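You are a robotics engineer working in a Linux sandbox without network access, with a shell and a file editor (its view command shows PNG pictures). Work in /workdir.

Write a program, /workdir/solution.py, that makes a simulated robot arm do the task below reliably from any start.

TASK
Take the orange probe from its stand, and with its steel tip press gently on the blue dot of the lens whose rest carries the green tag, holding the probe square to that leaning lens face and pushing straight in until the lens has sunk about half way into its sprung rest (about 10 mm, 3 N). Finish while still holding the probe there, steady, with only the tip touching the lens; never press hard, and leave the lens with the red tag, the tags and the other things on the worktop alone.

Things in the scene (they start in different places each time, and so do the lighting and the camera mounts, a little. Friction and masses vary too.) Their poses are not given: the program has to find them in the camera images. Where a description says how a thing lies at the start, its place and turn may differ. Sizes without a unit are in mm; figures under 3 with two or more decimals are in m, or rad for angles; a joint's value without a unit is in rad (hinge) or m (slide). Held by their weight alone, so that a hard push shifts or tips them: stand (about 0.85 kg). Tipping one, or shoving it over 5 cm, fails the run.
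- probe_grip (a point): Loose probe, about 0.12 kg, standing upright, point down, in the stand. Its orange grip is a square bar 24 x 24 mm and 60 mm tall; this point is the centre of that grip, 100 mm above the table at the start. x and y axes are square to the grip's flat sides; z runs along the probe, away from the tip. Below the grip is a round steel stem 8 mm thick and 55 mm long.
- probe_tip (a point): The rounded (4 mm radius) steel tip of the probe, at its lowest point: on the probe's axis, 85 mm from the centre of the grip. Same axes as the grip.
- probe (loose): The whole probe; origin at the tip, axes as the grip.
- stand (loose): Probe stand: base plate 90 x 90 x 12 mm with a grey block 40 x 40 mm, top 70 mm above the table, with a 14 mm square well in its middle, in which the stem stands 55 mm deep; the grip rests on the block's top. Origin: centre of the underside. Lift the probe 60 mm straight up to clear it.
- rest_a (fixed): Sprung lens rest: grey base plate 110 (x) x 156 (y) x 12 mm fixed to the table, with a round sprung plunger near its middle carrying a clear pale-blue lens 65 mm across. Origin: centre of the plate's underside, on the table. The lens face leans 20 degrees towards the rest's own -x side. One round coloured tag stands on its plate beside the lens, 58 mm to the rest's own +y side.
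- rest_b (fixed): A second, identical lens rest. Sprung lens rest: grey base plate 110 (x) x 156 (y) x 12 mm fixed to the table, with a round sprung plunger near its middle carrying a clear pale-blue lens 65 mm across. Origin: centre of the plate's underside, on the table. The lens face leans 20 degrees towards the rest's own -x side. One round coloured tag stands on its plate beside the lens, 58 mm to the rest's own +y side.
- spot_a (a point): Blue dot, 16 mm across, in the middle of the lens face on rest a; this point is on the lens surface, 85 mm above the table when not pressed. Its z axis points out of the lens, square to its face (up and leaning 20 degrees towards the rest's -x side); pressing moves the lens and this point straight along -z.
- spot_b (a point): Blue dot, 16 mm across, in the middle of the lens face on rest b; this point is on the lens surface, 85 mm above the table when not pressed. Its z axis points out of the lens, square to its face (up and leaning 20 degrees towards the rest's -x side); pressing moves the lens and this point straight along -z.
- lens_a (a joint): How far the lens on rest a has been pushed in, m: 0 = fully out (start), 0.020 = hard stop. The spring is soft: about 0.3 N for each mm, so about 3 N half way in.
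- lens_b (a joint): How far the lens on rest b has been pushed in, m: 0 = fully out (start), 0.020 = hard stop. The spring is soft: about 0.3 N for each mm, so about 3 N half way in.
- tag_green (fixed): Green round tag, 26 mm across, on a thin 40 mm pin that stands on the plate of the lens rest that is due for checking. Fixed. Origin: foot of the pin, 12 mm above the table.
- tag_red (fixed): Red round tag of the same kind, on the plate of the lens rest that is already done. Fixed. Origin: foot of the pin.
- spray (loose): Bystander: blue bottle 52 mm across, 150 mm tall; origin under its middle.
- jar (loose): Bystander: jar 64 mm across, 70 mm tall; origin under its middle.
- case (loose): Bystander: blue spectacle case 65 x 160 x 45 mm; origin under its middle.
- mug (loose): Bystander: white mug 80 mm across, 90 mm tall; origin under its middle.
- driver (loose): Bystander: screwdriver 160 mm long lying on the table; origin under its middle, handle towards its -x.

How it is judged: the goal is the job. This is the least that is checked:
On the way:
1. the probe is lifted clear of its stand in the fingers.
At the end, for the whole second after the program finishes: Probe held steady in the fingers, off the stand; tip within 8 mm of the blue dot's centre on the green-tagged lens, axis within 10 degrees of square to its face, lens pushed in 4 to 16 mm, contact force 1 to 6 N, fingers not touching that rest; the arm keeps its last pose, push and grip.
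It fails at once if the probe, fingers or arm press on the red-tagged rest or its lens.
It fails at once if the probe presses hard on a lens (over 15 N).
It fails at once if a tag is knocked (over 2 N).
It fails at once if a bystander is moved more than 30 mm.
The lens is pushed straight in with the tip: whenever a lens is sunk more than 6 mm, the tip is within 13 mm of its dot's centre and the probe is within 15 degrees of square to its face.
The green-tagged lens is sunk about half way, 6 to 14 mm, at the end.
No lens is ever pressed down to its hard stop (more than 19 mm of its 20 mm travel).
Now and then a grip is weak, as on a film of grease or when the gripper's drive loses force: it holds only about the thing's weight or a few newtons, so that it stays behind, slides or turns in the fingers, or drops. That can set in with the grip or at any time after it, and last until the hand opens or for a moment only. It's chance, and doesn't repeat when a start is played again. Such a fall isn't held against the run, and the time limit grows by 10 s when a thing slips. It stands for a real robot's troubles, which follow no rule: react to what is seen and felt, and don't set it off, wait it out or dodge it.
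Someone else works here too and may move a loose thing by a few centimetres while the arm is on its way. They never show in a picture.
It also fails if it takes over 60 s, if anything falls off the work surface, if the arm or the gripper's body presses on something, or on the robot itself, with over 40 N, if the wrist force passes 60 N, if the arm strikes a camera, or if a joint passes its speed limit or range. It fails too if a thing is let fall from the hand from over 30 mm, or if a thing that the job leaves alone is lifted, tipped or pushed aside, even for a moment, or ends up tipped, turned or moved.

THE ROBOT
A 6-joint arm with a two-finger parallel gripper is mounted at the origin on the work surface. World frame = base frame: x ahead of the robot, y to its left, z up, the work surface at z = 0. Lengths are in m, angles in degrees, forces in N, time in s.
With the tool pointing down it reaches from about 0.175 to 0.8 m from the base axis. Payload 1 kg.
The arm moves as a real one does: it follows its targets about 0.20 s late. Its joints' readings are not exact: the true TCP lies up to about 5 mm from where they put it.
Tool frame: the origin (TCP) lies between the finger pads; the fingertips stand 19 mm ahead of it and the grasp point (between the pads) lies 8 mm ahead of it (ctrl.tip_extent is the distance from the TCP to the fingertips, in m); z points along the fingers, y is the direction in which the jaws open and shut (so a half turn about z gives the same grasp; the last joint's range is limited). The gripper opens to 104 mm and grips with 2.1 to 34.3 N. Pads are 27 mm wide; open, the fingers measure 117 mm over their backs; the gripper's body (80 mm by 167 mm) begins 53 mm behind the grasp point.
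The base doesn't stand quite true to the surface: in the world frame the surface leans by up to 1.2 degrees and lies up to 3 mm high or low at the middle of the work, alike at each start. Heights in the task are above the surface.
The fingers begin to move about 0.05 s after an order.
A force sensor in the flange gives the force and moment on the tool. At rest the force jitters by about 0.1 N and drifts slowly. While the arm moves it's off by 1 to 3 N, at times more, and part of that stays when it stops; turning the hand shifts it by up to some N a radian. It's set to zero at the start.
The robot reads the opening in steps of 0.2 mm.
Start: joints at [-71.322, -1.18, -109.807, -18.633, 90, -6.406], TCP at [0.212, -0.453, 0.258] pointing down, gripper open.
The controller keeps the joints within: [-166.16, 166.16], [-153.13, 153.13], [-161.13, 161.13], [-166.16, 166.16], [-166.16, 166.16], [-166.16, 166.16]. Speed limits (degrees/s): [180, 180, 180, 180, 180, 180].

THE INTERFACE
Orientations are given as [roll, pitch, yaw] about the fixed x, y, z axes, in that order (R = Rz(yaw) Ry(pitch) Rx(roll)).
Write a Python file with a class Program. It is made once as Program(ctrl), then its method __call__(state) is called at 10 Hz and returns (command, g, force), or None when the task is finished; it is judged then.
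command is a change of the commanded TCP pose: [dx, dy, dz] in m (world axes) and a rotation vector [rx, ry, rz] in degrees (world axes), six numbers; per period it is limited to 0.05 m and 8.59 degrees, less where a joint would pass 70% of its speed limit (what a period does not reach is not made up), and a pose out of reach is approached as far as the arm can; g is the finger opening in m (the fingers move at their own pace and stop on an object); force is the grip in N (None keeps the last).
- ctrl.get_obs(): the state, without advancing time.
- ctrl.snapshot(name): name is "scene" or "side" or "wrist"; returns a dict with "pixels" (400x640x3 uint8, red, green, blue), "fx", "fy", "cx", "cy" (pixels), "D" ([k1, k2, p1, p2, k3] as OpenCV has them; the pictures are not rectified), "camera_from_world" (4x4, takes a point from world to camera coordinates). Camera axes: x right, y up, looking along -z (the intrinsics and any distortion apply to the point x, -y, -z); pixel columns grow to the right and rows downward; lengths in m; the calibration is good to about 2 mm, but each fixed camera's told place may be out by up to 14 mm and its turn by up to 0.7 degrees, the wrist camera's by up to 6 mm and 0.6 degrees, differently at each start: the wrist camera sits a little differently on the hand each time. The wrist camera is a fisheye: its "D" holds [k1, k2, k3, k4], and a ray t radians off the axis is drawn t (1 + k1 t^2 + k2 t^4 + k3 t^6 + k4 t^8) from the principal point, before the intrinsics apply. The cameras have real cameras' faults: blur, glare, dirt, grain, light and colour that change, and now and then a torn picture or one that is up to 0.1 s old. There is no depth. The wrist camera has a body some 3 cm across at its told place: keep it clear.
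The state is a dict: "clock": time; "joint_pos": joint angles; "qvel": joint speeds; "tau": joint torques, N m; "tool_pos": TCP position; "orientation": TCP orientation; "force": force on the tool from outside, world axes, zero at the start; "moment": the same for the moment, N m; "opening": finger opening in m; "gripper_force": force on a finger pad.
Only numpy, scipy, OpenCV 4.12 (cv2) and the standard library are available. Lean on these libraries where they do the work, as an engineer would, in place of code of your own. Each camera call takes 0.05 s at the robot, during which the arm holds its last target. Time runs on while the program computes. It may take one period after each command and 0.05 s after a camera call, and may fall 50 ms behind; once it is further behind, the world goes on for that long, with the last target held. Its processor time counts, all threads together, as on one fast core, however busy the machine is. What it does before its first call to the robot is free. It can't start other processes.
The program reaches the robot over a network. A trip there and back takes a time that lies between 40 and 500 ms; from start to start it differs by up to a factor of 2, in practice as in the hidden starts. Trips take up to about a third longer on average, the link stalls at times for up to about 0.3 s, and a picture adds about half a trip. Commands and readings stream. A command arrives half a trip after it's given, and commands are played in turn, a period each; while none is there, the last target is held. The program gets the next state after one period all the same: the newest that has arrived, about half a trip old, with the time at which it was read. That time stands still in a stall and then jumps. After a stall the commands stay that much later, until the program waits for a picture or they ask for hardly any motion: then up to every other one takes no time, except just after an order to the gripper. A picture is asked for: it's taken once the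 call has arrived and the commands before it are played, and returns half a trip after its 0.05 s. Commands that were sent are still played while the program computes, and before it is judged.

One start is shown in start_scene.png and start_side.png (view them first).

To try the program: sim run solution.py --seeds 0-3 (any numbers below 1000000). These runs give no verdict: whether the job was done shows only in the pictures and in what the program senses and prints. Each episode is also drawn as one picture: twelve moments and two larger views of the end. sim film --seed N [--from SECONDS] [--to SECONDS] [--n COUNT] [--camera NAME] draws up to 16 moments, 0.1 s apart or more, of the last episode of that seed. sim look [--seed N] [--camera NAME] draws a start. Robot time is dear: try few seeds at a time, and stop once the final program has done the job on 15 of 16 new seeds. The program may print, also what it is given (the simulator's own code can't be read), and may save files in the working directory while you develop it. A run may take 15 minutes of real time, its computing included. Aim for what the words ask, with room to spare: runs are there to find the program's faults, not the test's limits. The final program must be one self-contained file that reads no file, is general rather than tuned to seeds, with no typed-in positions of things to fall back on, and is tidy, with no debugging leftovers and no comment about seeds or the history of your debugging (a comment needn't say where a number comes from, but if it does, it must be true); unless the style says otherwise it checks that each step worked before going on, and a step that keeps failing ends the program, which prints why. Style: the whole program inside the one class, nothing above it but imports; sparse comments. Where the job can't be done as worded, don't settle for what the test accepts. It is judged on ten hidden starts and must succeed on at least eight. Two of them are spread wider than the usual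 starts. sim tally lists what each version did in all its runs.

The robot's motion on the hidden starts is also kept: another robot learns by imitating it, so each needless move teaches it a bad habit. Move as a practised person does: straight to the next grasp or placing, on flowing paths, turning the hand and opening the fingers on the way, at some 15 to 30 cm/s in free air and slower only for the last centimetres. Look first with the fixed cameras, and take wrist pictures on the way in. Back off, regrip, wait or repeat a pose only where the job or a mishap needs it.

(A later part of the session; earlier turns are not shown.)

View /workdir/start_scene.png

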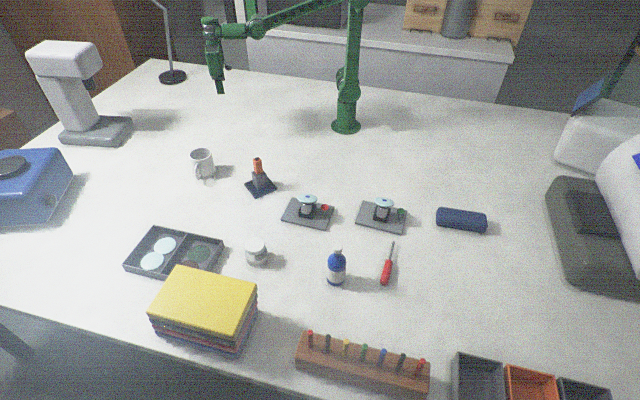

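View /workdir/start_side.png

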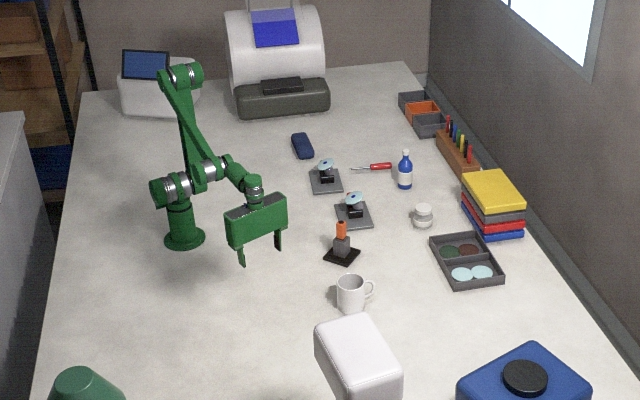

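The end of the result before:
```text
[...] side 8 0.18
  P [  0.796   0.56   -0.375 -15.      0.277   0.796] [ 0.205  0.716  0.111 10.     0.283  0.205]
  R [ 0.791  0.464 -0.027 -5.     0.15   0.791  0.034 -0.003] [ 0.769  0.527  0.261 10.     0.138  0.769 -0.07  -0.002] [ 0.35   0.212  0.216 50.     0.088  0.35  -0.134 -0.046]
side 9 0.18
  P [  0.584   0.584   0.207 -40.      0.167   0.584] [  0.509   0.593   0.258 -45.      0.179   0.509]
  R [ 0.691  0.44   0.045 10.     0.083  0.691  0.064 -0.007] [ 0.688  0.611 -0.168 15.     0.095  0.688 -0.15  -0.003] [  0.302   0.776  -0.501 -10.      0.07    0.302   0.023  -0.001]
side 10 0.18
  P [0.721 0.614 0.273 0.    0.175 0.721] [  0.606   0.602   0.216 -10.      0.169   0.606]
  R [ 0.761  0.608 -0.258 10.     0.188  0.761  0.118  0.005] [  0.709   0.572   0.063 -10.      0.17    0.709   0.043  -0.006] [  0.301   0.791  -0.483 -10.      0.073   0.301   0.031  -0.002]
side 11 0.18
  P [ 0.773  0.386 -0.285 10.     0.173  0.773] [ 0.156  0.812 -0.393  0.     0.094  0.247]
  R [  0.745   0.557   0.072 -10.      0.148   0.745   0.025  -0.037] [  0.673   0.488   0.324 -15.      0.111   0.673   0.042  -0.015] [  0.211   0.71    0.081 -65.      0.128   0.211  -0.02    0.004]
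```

```bash
cd /workdir; cp p0.py ex1.py; cat >> ex1.py <<'E'

    def __init__(s, ctrl):
        s.c=ctrl; s.gen=None; s.log=[]; s.pics=[]
    def __call__(s, st):
        s.st=st
        if s.gen is None:
            s.p=st['tool_pos'].copy(); s.R=Rotation.from_euler('xyz',st['orientation'],degrees=True); s.g=0.104; s.gen=s.run()
        c=next(s.gen,None)
        s.log.append((st,s.p.copy(),s.R.as_matrix()))
        if c is None:
            import pickle; pickle.dump((s.log,s.pics),open('data/ex_%d.pkl'%(s.id),'wb'));print(s.id)
        return c
    def move(s,p,R,T):
        p0,R0=s.p,s.R; w=(R*R0.inv()).as_rotvec(); n=int(T*10)
        for i in range(1,n+1):
            t=i/n;u=t**3*(10-15*t+6*t*t)
            q=p0+(p-p0)*u;Q=Rotation.from_rotvec(w*u)*R0
            c=np.r_[q-s.p,(Q*s.R.inv()).as_rotvec(degrees=True)];s.p,s.R=q,Q
            yield c,s.g,20
    def pic(s,n=6):
        for i in range(n): yield np.zeros(6),s.g,20
        s.pics.append((s.c.snapshot('wrist'),s.c.get_obs()))
    def run(s):
        p,r=s.survey(s.c.snapshot('scene'))
        xy,yaw=p[0][1:3]; s.id=int(xy[0]*1000)
        r=max(r[:2],key=lambda a:a[5][0])
        D=lambda y,t=0:Rotation.from_euler('xyz',[np.pi,t,y])
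        yield from s.move(np.r_[xy,0.24],D(yaw),3)
        yield from s.pic(0)
        yield from s.pic()
        s.g=0.07
        yield from s.move(np.r_[xy,0.18],D(yaw),1)
        yield from s.pic(0)
        yield from s.pic()
        yield from s.move(np.r_[xy,0.24],D(yaw),1)
        s.g=0.024
        R=D(r[2],-np.radians(20))
        for d in(0.16,0.12):
            yield from s.move(np.r_[r[1],0.085]-R.apply([0,0,d]),R,2)
            yield from s.pic(10)
E
sim run ex1.py --seeds 1-3
```

```text
seed 1: ran (16.5 s, 0.12 s of it while the program computed)
  peaks (forces smoothed over 0.04 s; joint_speed as a share of its limit): {'wrist_N': 0.84, 'joint_speed': 0.44}
  printed:
    494
seed 2: ran (16.29 s, 0.13 s of it while the program computed)
  peaks (forces smoothed over 0.04 s; joint_speed as a share of its limit): {'wrist_N': 0.8, 'joint_speed': 0.47}
  printed:
    497
seed 3: ran (16.86 s, 0.12 s of it while the program computed)
  peaks (forces smoothed over 0.04 s; joint_speed as a share of its limit): {'wrist_N': 0.85, 'joint_speed': 0.35}
  printed:
    587
seed 1 drawn, picture: /workdir/pics/film_15_1.png
seed 2 drawn, picture: /workdir/pics/film_15_2.png
seed 3 drawn, picture: /workdir/pics/film_15_3.png
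3 run
```

```bash
cd /workdir; cat > v2.py <<'E'
import pickle,numpy as np,cv2
from scipy.spatial.transform import Rotation as Ro
np.set_printoptions(precision=2,suppress=True,linewidth=160)
rows=[]
for k in (494,497,587):
    log,pics=pickle.load(open(f'data/ex_{k}.pkl','rb'))
    rows.append(np.vstack([pics[i][0]['pixels'] for i in (1,3,5)]))
    if k==494:
      for st,p,R in log:
        print('%.2f'%st['clock'],p*1000,(st['tool_pos']-p)*1000,(Ro.from_euler('xyz',st['orientation'],degrees=True)*Ro.from_matrix(R).inv()).as_rotvec(degrees=True),st['force'],'%.4f'%st['opening'])
    for c,st in pics: print(st['clock'],np.linalg.inv(c['camera_from_world'])[:3,3]*1000,st['tool_pos']*1000)
cv2.imwrite('a.png',np.hstack(rows)[...,::-1])
E
python3 v2.py
```

View /workdir/a.png

```text
0.00 [ 212.69 -450.07  254.08] [-0.1  -0.28  0.  ] [ 0.    0.   -0.03] [0. 0. 0.] 0.1038
0.47 [ 213.35 -448.21  254.05] [-0.75 -2.15  0.06] [-0.  -0.  -0.2] [-0.05  0.91  0.38] 0.1038
0.57 [ 215.   -443.49  253.97] [-2.39 -6.9   0.18] [-0.01 -0.   -0.64] [0.13 0.39 0.66] 0.1038
0.68 [ 218.   -434.95  253.82] [ -5.4  -15.42   0.3 ] [ 0.    0.01 -1.44] [0.07 0.57 0.15] 0.1038
0.74 [ 222.58 -421.91  253.59] [ -9.98 -28.47   0.55] [ 0.01  0.01 -2.65] [-0.01  0.39  0.25] 0.1038
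0.88 [ 228.89 -403.94  253.27] [-16.28 -46.6    1.42] [-0.09  0.01 -4.33] [-0.31  0.74 -0.27] 0.1038
1.00 [ 237.   -380.85  252.87] [-23.61 -68.01   3.35] [-0.32 -0.05 -6.27] [-0.14  0.15  1.05] 0.1038
1.06 [ 246.89 -352.69  252.37] [-32.85 -94.14   4.15] [-0.36 -0.05 -8.71] [-0.29 -0.78  0.4 ] 0.1038
1.20 [ 258.49 -319.67  251.79] [ -42.5  -118.03    5.11] [ -0.43  -0.08 -11.06] [0.16 0.02 0.29] 0.1038
1.28 [ 271.65 -282.17  251.13] [ -52.09 -145.82    5.92] [ -0.5   -0.06 -13.67] [0.48 0.43 0.83] 0.1038
1.39 [ 286.21 -240.72  250.4 ] [ -59.89 -169.58    6.71] [ -0.55  -0.04 -15.83] [1.03 0.21 0.4 ] 0.1038
1.47 [ 301.92 -195.97  249.62] [ -69.92 -198.75    7.38] [ -0.56  -0.01 -18.54] [ 1.16  0.64 -0.76] 0.1038
1.58 [ 318.54 -148.66  248.78] [ -75.46 -216.28    7.97] [ -0.56  -0.04 -20.13] [ 0.14  1.34 -1.13] 0.1038
1.67 [335.76 -99.61 247.92] [ -83.23 -240.01    8.57] [ -0.54  -0.07 -22.38] [-0.88  1.48 -0.23] 0.1038
1.79 [353.3  -49.68 247.04] [ -84.36 -246.09    8.87] [ -0.53  -0.13 -22.99] [-1.21  2.06  0.76] 0.1038
1.88 [370.83   0.26 246.17] [ -89.6  -263.28    9.19] [ -0.51  -0.18 -24.59] [1.16 1.88 2.21] 0.1038
1.99 [388.06  49.31 245.3 ] [ -88.26 -262.6     9.03] [ -0.49  -0.25 -24.49] [0.57 1.49 0.38] 0.1038
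2.10 [404.67  96.62 244.47] [ -86.65 -260.77    8.76] [ -0.34  -0.38 -24.22] [ 1.13  1.78 -0.21] 0.1038
2.17 [420.38 141.37 243.69] [ -91.24 -274.61    8.9 ] [ -0.25  -0.42 -25.29] [ 2.58  3.2  -1.19] 0.1038
2.24 [434.94 182.82 242.96] [ -94.51 -282.9     8.91] [ -0.34  -0.38 -25.79] [ 3.27  3.24 -0.51] 0.1038
2.39 [448.11 220.32 242.3 ] [ -84.34 -251.04    7.09] [ -0.13  -0.31 -22.54] [2.82 2.8  1.57] 0.1038
2.50 [459.71 253.34 241.72] [ -78.5  -233.89    7.27] [ -0.09  -0.34 -20.72] [2.28 3.45 0.08] 0.1038
2.60 [469.6  281.5  241.22] [ -72.54 -215.99    7.47] [ -0.07  -0.35 -18.93] [0.93 3.97 0.78] 0.1038
2.70 [477.7  304.59 240.82] [ -65.51 -194.38    7.52] [ -0.05  -0.36 -16.87] [1.5  2.29 1.21] 0.1038
2.80 [484.01 322.56 240.5 ] [ -57.72 -170.12    7.34] [ -0.04  -0.38 -14.62] [1.48 3.19 1.78] 0.1038
2.89 [488.59 335.6  240.27] [ -50.48 -147.42    7.  ] [ -0.04  -0.39 -12.53] [0.83 4.81 0.59] 0.1038
2.98 [491.59 344.14 240.12] [ -43.79 -126.4     6.55] [ -0.03  -0.4  -10.61] [ 0.41  4.1  -0.26] 0.1038
3.09 [493.25 348.86 240.04] [-33.64 -95.04   5.8 ] [-0.03 -0.43 -7.77] [ 1.23  4.55 -2.02] 0.1038
3.20 [493.9  350.72 240.  ] [-25.19 -69.33   5.29] [ 0.   -0.51 -5.43] [ 3.01  4.52 -0.51] 0.1038
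3.30 [494. 351. 240.] [-18.8  -49.54   4.68] [-0.   -0.51 -3.6 ] [ 1.02  4.74 -0.34] 0.1038
3.40 [494. 351. 240.] [-13.9  -34.4    4.21] [-0.01 -0.52 -2.2 ] [1.57 3.9  0.63] 0.1038
3.90 [494. 351. 240.] [ -4.31 -12.52   3.64] [-0.06 -0.6  -0.17] [0.72 5.16 0.1 ] 0.1038
3.99 [494. 351. 240.] [ -4.11 -12.35   3.63] [-0.06 -0.6  -0.15] [0.82 4.97 0.2 ] 0.1038
4.09 [494. 351. 240.] [ -4.01 -12.25   3.62] [-0.06 -0.6  -0.14] [ 0.88  5.36 -0.19] 0.1038
4.20 [494. 351. 240.] [ -3.98 -12.19   3.62] [-0.06 -0.6  -0.13] [ 0.92  5.   -0.1 ] 0.1038
4.30 [494. 351. 240.] [ -3.98 -12.15   3.62] [-0.06 -0.6  -0.13] [ 0.72  5.19 -0.07] 0.1038
4.39 [494.   351.   239.49] [ -3.98 -12.12   4.13] [-0.06 -0.6  -0.12] [ 0.64  5.14 -0.22] 0.1038
4.92 [494.   351.   236.52] [ -3.99 -12.09   7.09] [-0.06 -0.6  -0.12] [ 0.68  5.08 -0.21] 0.1038
5.03 [494.   351.   230.22] [ -3.99 -12.08  13.4 ] [-0.06 -0.6  -0.12] [ 0.71  5.02 -0.22] 0.1038
5.12 [494.   351.   220.95] [ -3.99 -12.09  22.67] [-0.06 -0.6  -0.12] [ 0.76  5.   -0.07] 0.1038
5.23 [494. 351. 210.] [ -3.98 -12.08  33.6 ] [-0.06 -0.6  -0.12] [ 0.72  5.44 -0.01] 0.0881
5.33 [494.   351.   199.05] [ -3.77 -11.96  44.3 ] [-0.05 -0.62 -0.12] [0.53 5.23 0.03] 0.0725
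5.42 [494.   351.   189.78] [ -3.14 -11.61  52.58] [ 0.03 -0.77 -0.12] [1.   4.32 0.53] 0.0703
5.52 [494.   351.   183.48] [ -3.29 -11.69  54.22] [ 0.01 -0.73 -0.12] [1.69 5.04 1.31] 0.0701
5.61 [494.   351.   180.51] [ -3.5  -11.81  50.07] [-0.02 -0.68 -0.12] [1.12 5.33 0.24] 0.0699
5.74 [494. 351. 180.] [ -3.73 -11.94  37.49] [-0.06 -0.61 -0.12] [1.17 5.02 0.94] 0.0699
5.83 [494. 351. 180.] [ -3.84 -12.    28.8 ] [-0.07 -0.58 -0.12] [1.19 4.91 0.17] 0.0699
6.33 [494. 351. 180.] [ -3.91 -12.06   4.31] [-0.06 -0.62 -0.12] [0.37 5.4  0.19] 0.0699
6.44 [494. 351. 180.] [ -3.91 -12.05   3.99] [-0.05 -0.62 -0.12] [0.64 5.23 0.39] 0.0699
6.54 [494. 351. 180.] [ -3.92 -12.06   3.84] [-0.06 -0.62 -0.12] [0.87 5.1  0.35] 0.0699
6.65 [494. 351. 180.] [ -3.95 -12.07   3.74] [-0.06 -0.61 -0.12] [1.16 5.23 0.45] 0.0699
6.76 [494. 351. 180.] [ -3.96 -12.08   3.69] [-0.06 -0.61 -0.12] [1.1  5.17 0.61] 0.0699
6.85 [494.   351.   180.51] [ -3.97 -12.08   3.15] [-0.06 -0.61 -0.12] [1.21 5.27 0.54] 0.0699
7.38 [494.   351.   183.48] [ -3.98 -12.09   0.15] [-0.06 -0.6  -0.12] [1.26 5.24 0.55] 0.0699
7.47 [494.   351.   189.78] [ -3.98 -12.09  -6.16] [-0.07 -0.6  -0.12] [1.26 5.18 0.69] 0.0699
7.57 [494.   351.   199.05] [ -3.98 -12.09 -15.42] [-0.07 -0.6  -0.12] [1.07 5.19 0.58] 0.0699
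7.67 [494. 351. 210.] [ -3.98 -12.09 -26.37] [-0.06 -0.6  -0.12] [1.27 5.09 0.6 ] 0.0699
7.78 [494.   351.   220.95] [ -4.29 -12.27 -37.64] [-0.12 -0.51 -0.12] [1.59 4.94 1.21] 0.0699
7.87 [494.   351.   230.22] [ -5.07 -12.71 -46.57] [-0.24 -0.29 -0.12] [ 1.49  4.73 -0.27] 0.0699
7.92 [494.   351.   236.52] [ -4.95 -12.64 -50.13] [-0.23 -0.31 -0.12] [0.93 4.02 0.14] 0.0699
8.06 [494.   351.   239.49] [ -4.33 -12.29 -42.23] [-0.15 -0.46 -0.12] [ 0.59  6.41 -0.15] 0.0699
8.18 [494. 351. 240.] [ -3.98 -12.09 -30.73] [-0.09 -0.56 -0.12] [1.67 4.48 0.38] 0.0699
8.27 [494.07 350.48 239.99] [ -3.89 -11.47 -20.98] [-0.07 -0.58 -0.11] [ 0.51  4.48 -0.11] 0.0699
8.37 [494.53 347.12 239.96] [ -4.28  -8.08 -11.41] [-0.06 -0.47 -0.03] [0.66 4.6  1.11] 0.0699
8.47 [495.66 338.94 239.88] [-5.43  0.08 -4.08] [-0.09 -0.12  0.15] [1.14 4.8  0.38] 0.0699
8.53 [497.61 324.76 239.73] [-7.43 14.24 -0.7 ] [-0.15  0.51  0.45] [0.75 4.97 0.05] 0.0699
8.65 [500.45 304.11 239.52] [-10.42  34.8    2.41] [-0.24  1.45  0.9 ] [1.11 4.84 0.04] 0.0583
8.73 [504.16 277.12 239.24] [-14.35  61.66   3.48] [-0.35  2.65  1.5 ] [ 1.51  4.79 -0.39] 0.0366
8.83 [508.65 244.47 238.91] [-18.29  93.02   5.42] [-0.41  3.92  2.23] [1.06 4.77 0.53] 0.0256
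8.97 [513.77 207.2  238.52] [-22.21 122.07   5.89] [-0.53  5.2   2.85] [ 1.04  5.   -0.24] 0.0240
9.07 [519.34 166.69 238.11] [-26.06 150.39   5.84] [-0.66  6.49  3.46] [1.61 4.84 0.16] 0.0240
9.16 [525.14 124.5  237.68] [-29.42 176.39   6.02] [-0.75  7.66  4.02] [1.29 5.34 0.99] 0.0240
9.26 [530.94  82.31 237.24] [-31.61 195.28   6.31] [-0.81  8.5   4.43] [1.34 6.05 0.71] 0.0240
9.36 [536.51  41.8  236.83] [-32.71 206.78   6.52] [-0.83  9.01  4.68] [0.85 3.68 0.54] 0.0240
9.46 [541.63   4.53 236.44] [-32.65 210.06   6.61] [-0.81  9.15  4.75] [ 0.64  6.4  -0.38] 0.0240
9.55 [546.12 -28.12 236.11] [-31.94 207.99   6.58] [-0.82  9.07  4.69] [2.03 5.89 1.35] 0.0240
9.68 [549.83 -55.11 235.83] [-28.36 184.58   6.26] [-0.71  8.05  4.15] [ 1.8   4.83 -0.04] 0.0240
9.75 [552.67 -75.76 235.62] [-26.88 174.35   6.08] [-0.67  7.62  3.91] [0.51 5.19 2.3 ] 0.0240
9.88 [554.62 -89.94 235.47] [-22.04 138.03   5.63] [-0.55  6.04  3.08] [1.07 4.38 1.68] 0.0240
9.97 [555.74 -98.12 235.39] [-18.34 107.44   6.57] [-0.63  4.62  2.33] [-0.03  4.82  0.86] 0.0240
10.07 [ 556.2  -101.48  235.36] [-15.12  77.62   6.54] [-0.63  3.4   1.54] [1.78 3.19 1.03] 0.0240
10.18 [ 556.28 -102.    235.35] [-12.01  46.78   5.65] [-0.55  2.11  0.92] [1.41 4.98 1.91] 0.0240
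10.27 [ 556.28 -102.    235.35] [-10.35  25.53   4.2 ] [-0.51  1.32  0.53] [1.46 3.12 2.14] 0.0240
10.35 [ 556.28 -102.    235.35] [-8.76 10.5   4.01] [-0.5   0.66  0.23] [0.98 3.29 1.83] 0.0240
10.42 [ 556.28 -102.    235.35] [-7.58  1.78  3.97] [-0.42  0.24  0.02] [0.28 4.31 0.93] 0.0240
10.52 [ 556.28 -102.    235.35] [-6.05 -6.28  3.9 ] [-0.31 -0.19 -0.12] [0.77 3.78 0.97] 0.0240
10.67 [ 556.28 -102.    235.35] [ -4.75 -10.85   3.74] [-0.21 -0.47 -0.16] [0.35 4.3  1.25] 0.0240
10.77 [ 556.28 -102.    235.35] [ -4.23 -11.05   3.68] [-0.17 -0.53 -0.09] [0.33 3.96 1.08] 0.0240
10.88 [ 556.28 -102.    235.35] [-3.49 -8.98  3.72] [ 0.07 -0.64  0.16] [0.9  4.79 1.45] 0.0240
10.97 [ 556.28 -102.    235.35] [ -3.73 -10.33   3.63] [-0.12 -0.58  0.  ] [0.25 4.87 1.24] 0.0240
11.05 [ 556.28 -102.    235.35] [ -3.8  -10.86   3.61] [-0.14 -0.57 -0.04] [0.47 4.71 1.18] 0.0240
11.14 [ 556.28 -102.    235.35] [ -3.88 -11.37   3.61] [-0.14 -0.57 -0.1 ] [0.63 4.48 0.58] 0.0240
11.26 [ 556.29 -102.    235.31] [ -3.96 -11.79   3.66] [-0.13 -0.57 -0.14] [0.55 4.07 1.1 ] 0.0240
11.78 [ 556.39 -102.    235.03] [ -4.12 -12.13   3.94] [-0.12 -0.58 -0.17] [0.78 3.78 0.96] 0.0240
11.88 [ 556.64 -102.    234.35] [ -4.36 -12.13   4.62] [-0.12 -0.58 -0.17] [0.75 3.9  0.99] 0.0240
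11.96 [ 557.07 -102.    233.17] [ -4.79 -12.13   5.8 ] [-0.12 -0.58 -0.17] [0.71 3.84 1.18] 0.0240
12.07 [ 557.69 -102.    231.46] [ -5.42 -12.13   7.51] [-0.12 -0.58 -0.17] [0.7  3.81 1.01] 0.0240
12.19 [ 558.51 -102.    229.22] [ -6.17 -12.15   9.63] [-0.12 -0.58 -0.17] [0.7  4.01 1.17] 0.0240
12.29 [ 559.49 -102.    226.51] [ -7.01 -12.21  12.04] [-0.12 -0.59 -0.17] [0.59 4.03 1.77] 0.0240
12.39 [ 560.62 -102.    223.42] [ -7.85 -12.31  14.55] [-0.12 -0.6  -0.17] [0.58 3.64 1.38] 0.0240
12.43 [ 561.84 -102.    220.06] [ -8.9  -12.37  17.55] [-0.13 -0.61 -0.17] [0.02 3.53 2.27] 0.0240
12.57 [ 563.12 -102.    216.56] [ -9.33 -12.66  19.23] [-0.12 -0.63 -0.21] [0.12 4.79 2.44] 0.0240
12.67 [ 564.39 -102.    213.06] [ -9.81 -12.74  21.06] [-0.12 -0.66 -0.21] [0.14 4.77 2.8 ] 0.0240
12.78 [ 565.61 -102.    209.69] [ -9.78 -12.65  21.74] [-0.13 -0.68 -0.2 ] [-0.59  4.18  1.49] 0.0240
12.87 [ 566.74 -102.    206.6 ] [ -9.99 -12.55  22.59] [-0.14 -0.69 -0.19] [0.65 4.5  1.43] 0.0240
12.98 [ 567.73 -102.    203.89] [ -9.85 -12.34  21.27] [-0.13 -0.64 -0.18] [1.12 3.   1.76] 0.0240
13.07 [ 568.54 -102.    201.65] [ -9.68 -12.22  20.21] [-0.12 -0.62 -0.17] [0.16 4.76 1.55] 0.0240
13.18 [ 569.17 -102.    199.94] [ -9.05 -12.14  18.06] [-0.12 -0.6  -0.17] [-0.01  4.35  1.68] 0.0240
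13.28 [ 569.59 -102.    198.76] [ -8.33 -12.11  15.83] [-0.12 -0.59 -0.17] [1.13 5.1  1.85] 0.0240
13.39 [ 569.84 -102.    198.08] [ -7.39 -12.09  13.11] [-0.11 -0.58 -0.17] [0.3  4.42 1.75] 0.0240
13.47 [ 569.94 -102.    197.81] [ -6.67 -12.08  11.05] [-0.11 -0.58 -0.17] [0.35 4.46 1.97] 0.0240
13.53 [ 569.96 -102.    197.76] [ -6.19 -12.08   9.61] [-0.11 -0.57 -0.17] [0.55 4.22 1.5 ] 0.0240
13.69 [ 569.96 -102.    197.76] [ -5.13 -12.06   6.41] [-0.11 -0.56 -0.17] [0.54 4.44 1.26] 0.0240
13.78 [ 569.96 -102.    197.76] [ -4.72 -12.05   5.15] [-0.11 -0.56 -0.17] [0.55 4.32 0.78] 0.0240
13.88 [ 569.96 -102.    197.76] [ -4.43 -12.04   4.24] [-0.11 -0.56 -0.17] [0.55 4.48 0.93] 0.0240
13.98 [ 569.96 -102.    197.76] [ -4.28 -12.03   3.75] [-0.11 -0.56 -0.17] [0.25 4.72 1.22] 0.0240
14.08 [ 569.96 -102.    197.76] [ -4.2  -12.03   3.54] [-0.11 -0.56 -0.17] [0.36 4.69 1.37] 0.0240
14.18 [ 569.96 -102.    197.76] [ -4.17 -12.03   3.45] [-0.11 -0.56 -0.17] [0.63 4.48 1.48] 0.0240
14.28 [ 569.96 -102.    197.76] [ -4.16 -12.03   3.41] [-0.11 -0.56 -0.17] [0.32 4.76 1.38] 0.0240
14.38 [ 569.96 -102.    197.76] [ -4.16 -12.03   3.39] [-0.11 -0.56 -0.17] [0.15 4.53 1.26] 0.0240
14.46 [ 569.96 -102.    197.76] [ -4.16 -12.03   3.38] [-0.11 -0.55 -0.17] [0.18 4.67 1.05] 0.0240
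14.59 [ 569.96 -102.    197.76] [ -4.16 -12.03   3.38] [-0.11 -0.55 -0.17] [0.3  4.71 1.23] 0.0240
14.68 [ 569.96 -102.    197.76] [ -4.16 -12.03   3.37] [-0.11 -0.55 -0.17] [0.19 4.71 1.25] 0.0240
3.7917 [558.8  344.49 371.98] [489.17 337.91 243.67]
4.825 [561.31 348.82 371.83] [490.01 338.91 243.62]
6.2583 [561.34 348.85 316.67] [490.04 338.93 184.8 ]
7.2667 [561.31 348.83 311.84] [490.02 338.91 183.63]
11.6917 [ 576.03 -116.72  384.05] [ 552.28 -114.13  238.97]
15.1 [ 589.62 -116.67  346.2 ] [ 565.8  -114.03  201.13]
3.775 [551.94  -2.78 371.68] [495.89 -45.12 243.43]
4.7333 [553.15  -0.27 371.66] [496.37 -44.51 243.45]
6.1083 [553.22  -0.28 316.59] [496.39 -44.51 185.4 ]
7.1167 [553.15  -0.27 311.67] [496.38 -44.52 183.46]
11.5167 [600.77 269.95 383.91] [578.52 278.65 238.82]
14.875 [614.   266.44 346.31] [591.74 275.11 201.23]
3.8583 [654.89 189.78 371.83] [585.57 200.95 243.51]
4.8917 [657.81 192.6  371.66] [586.37 201.49 243.45]
6.3167 [657.84 192.62 316.47] [586.41 201.5  184.63]
7.3167 [657.81 192.62 311.67] [586.38 201.49 183.46]
11.8583 [ 402.73 -208.8   383.94] [ 378.84 -208.32  238.82]
15.4333 [ 416.37 -207.63  346.3 ] [ 392.49 -207.09  201.22]
```

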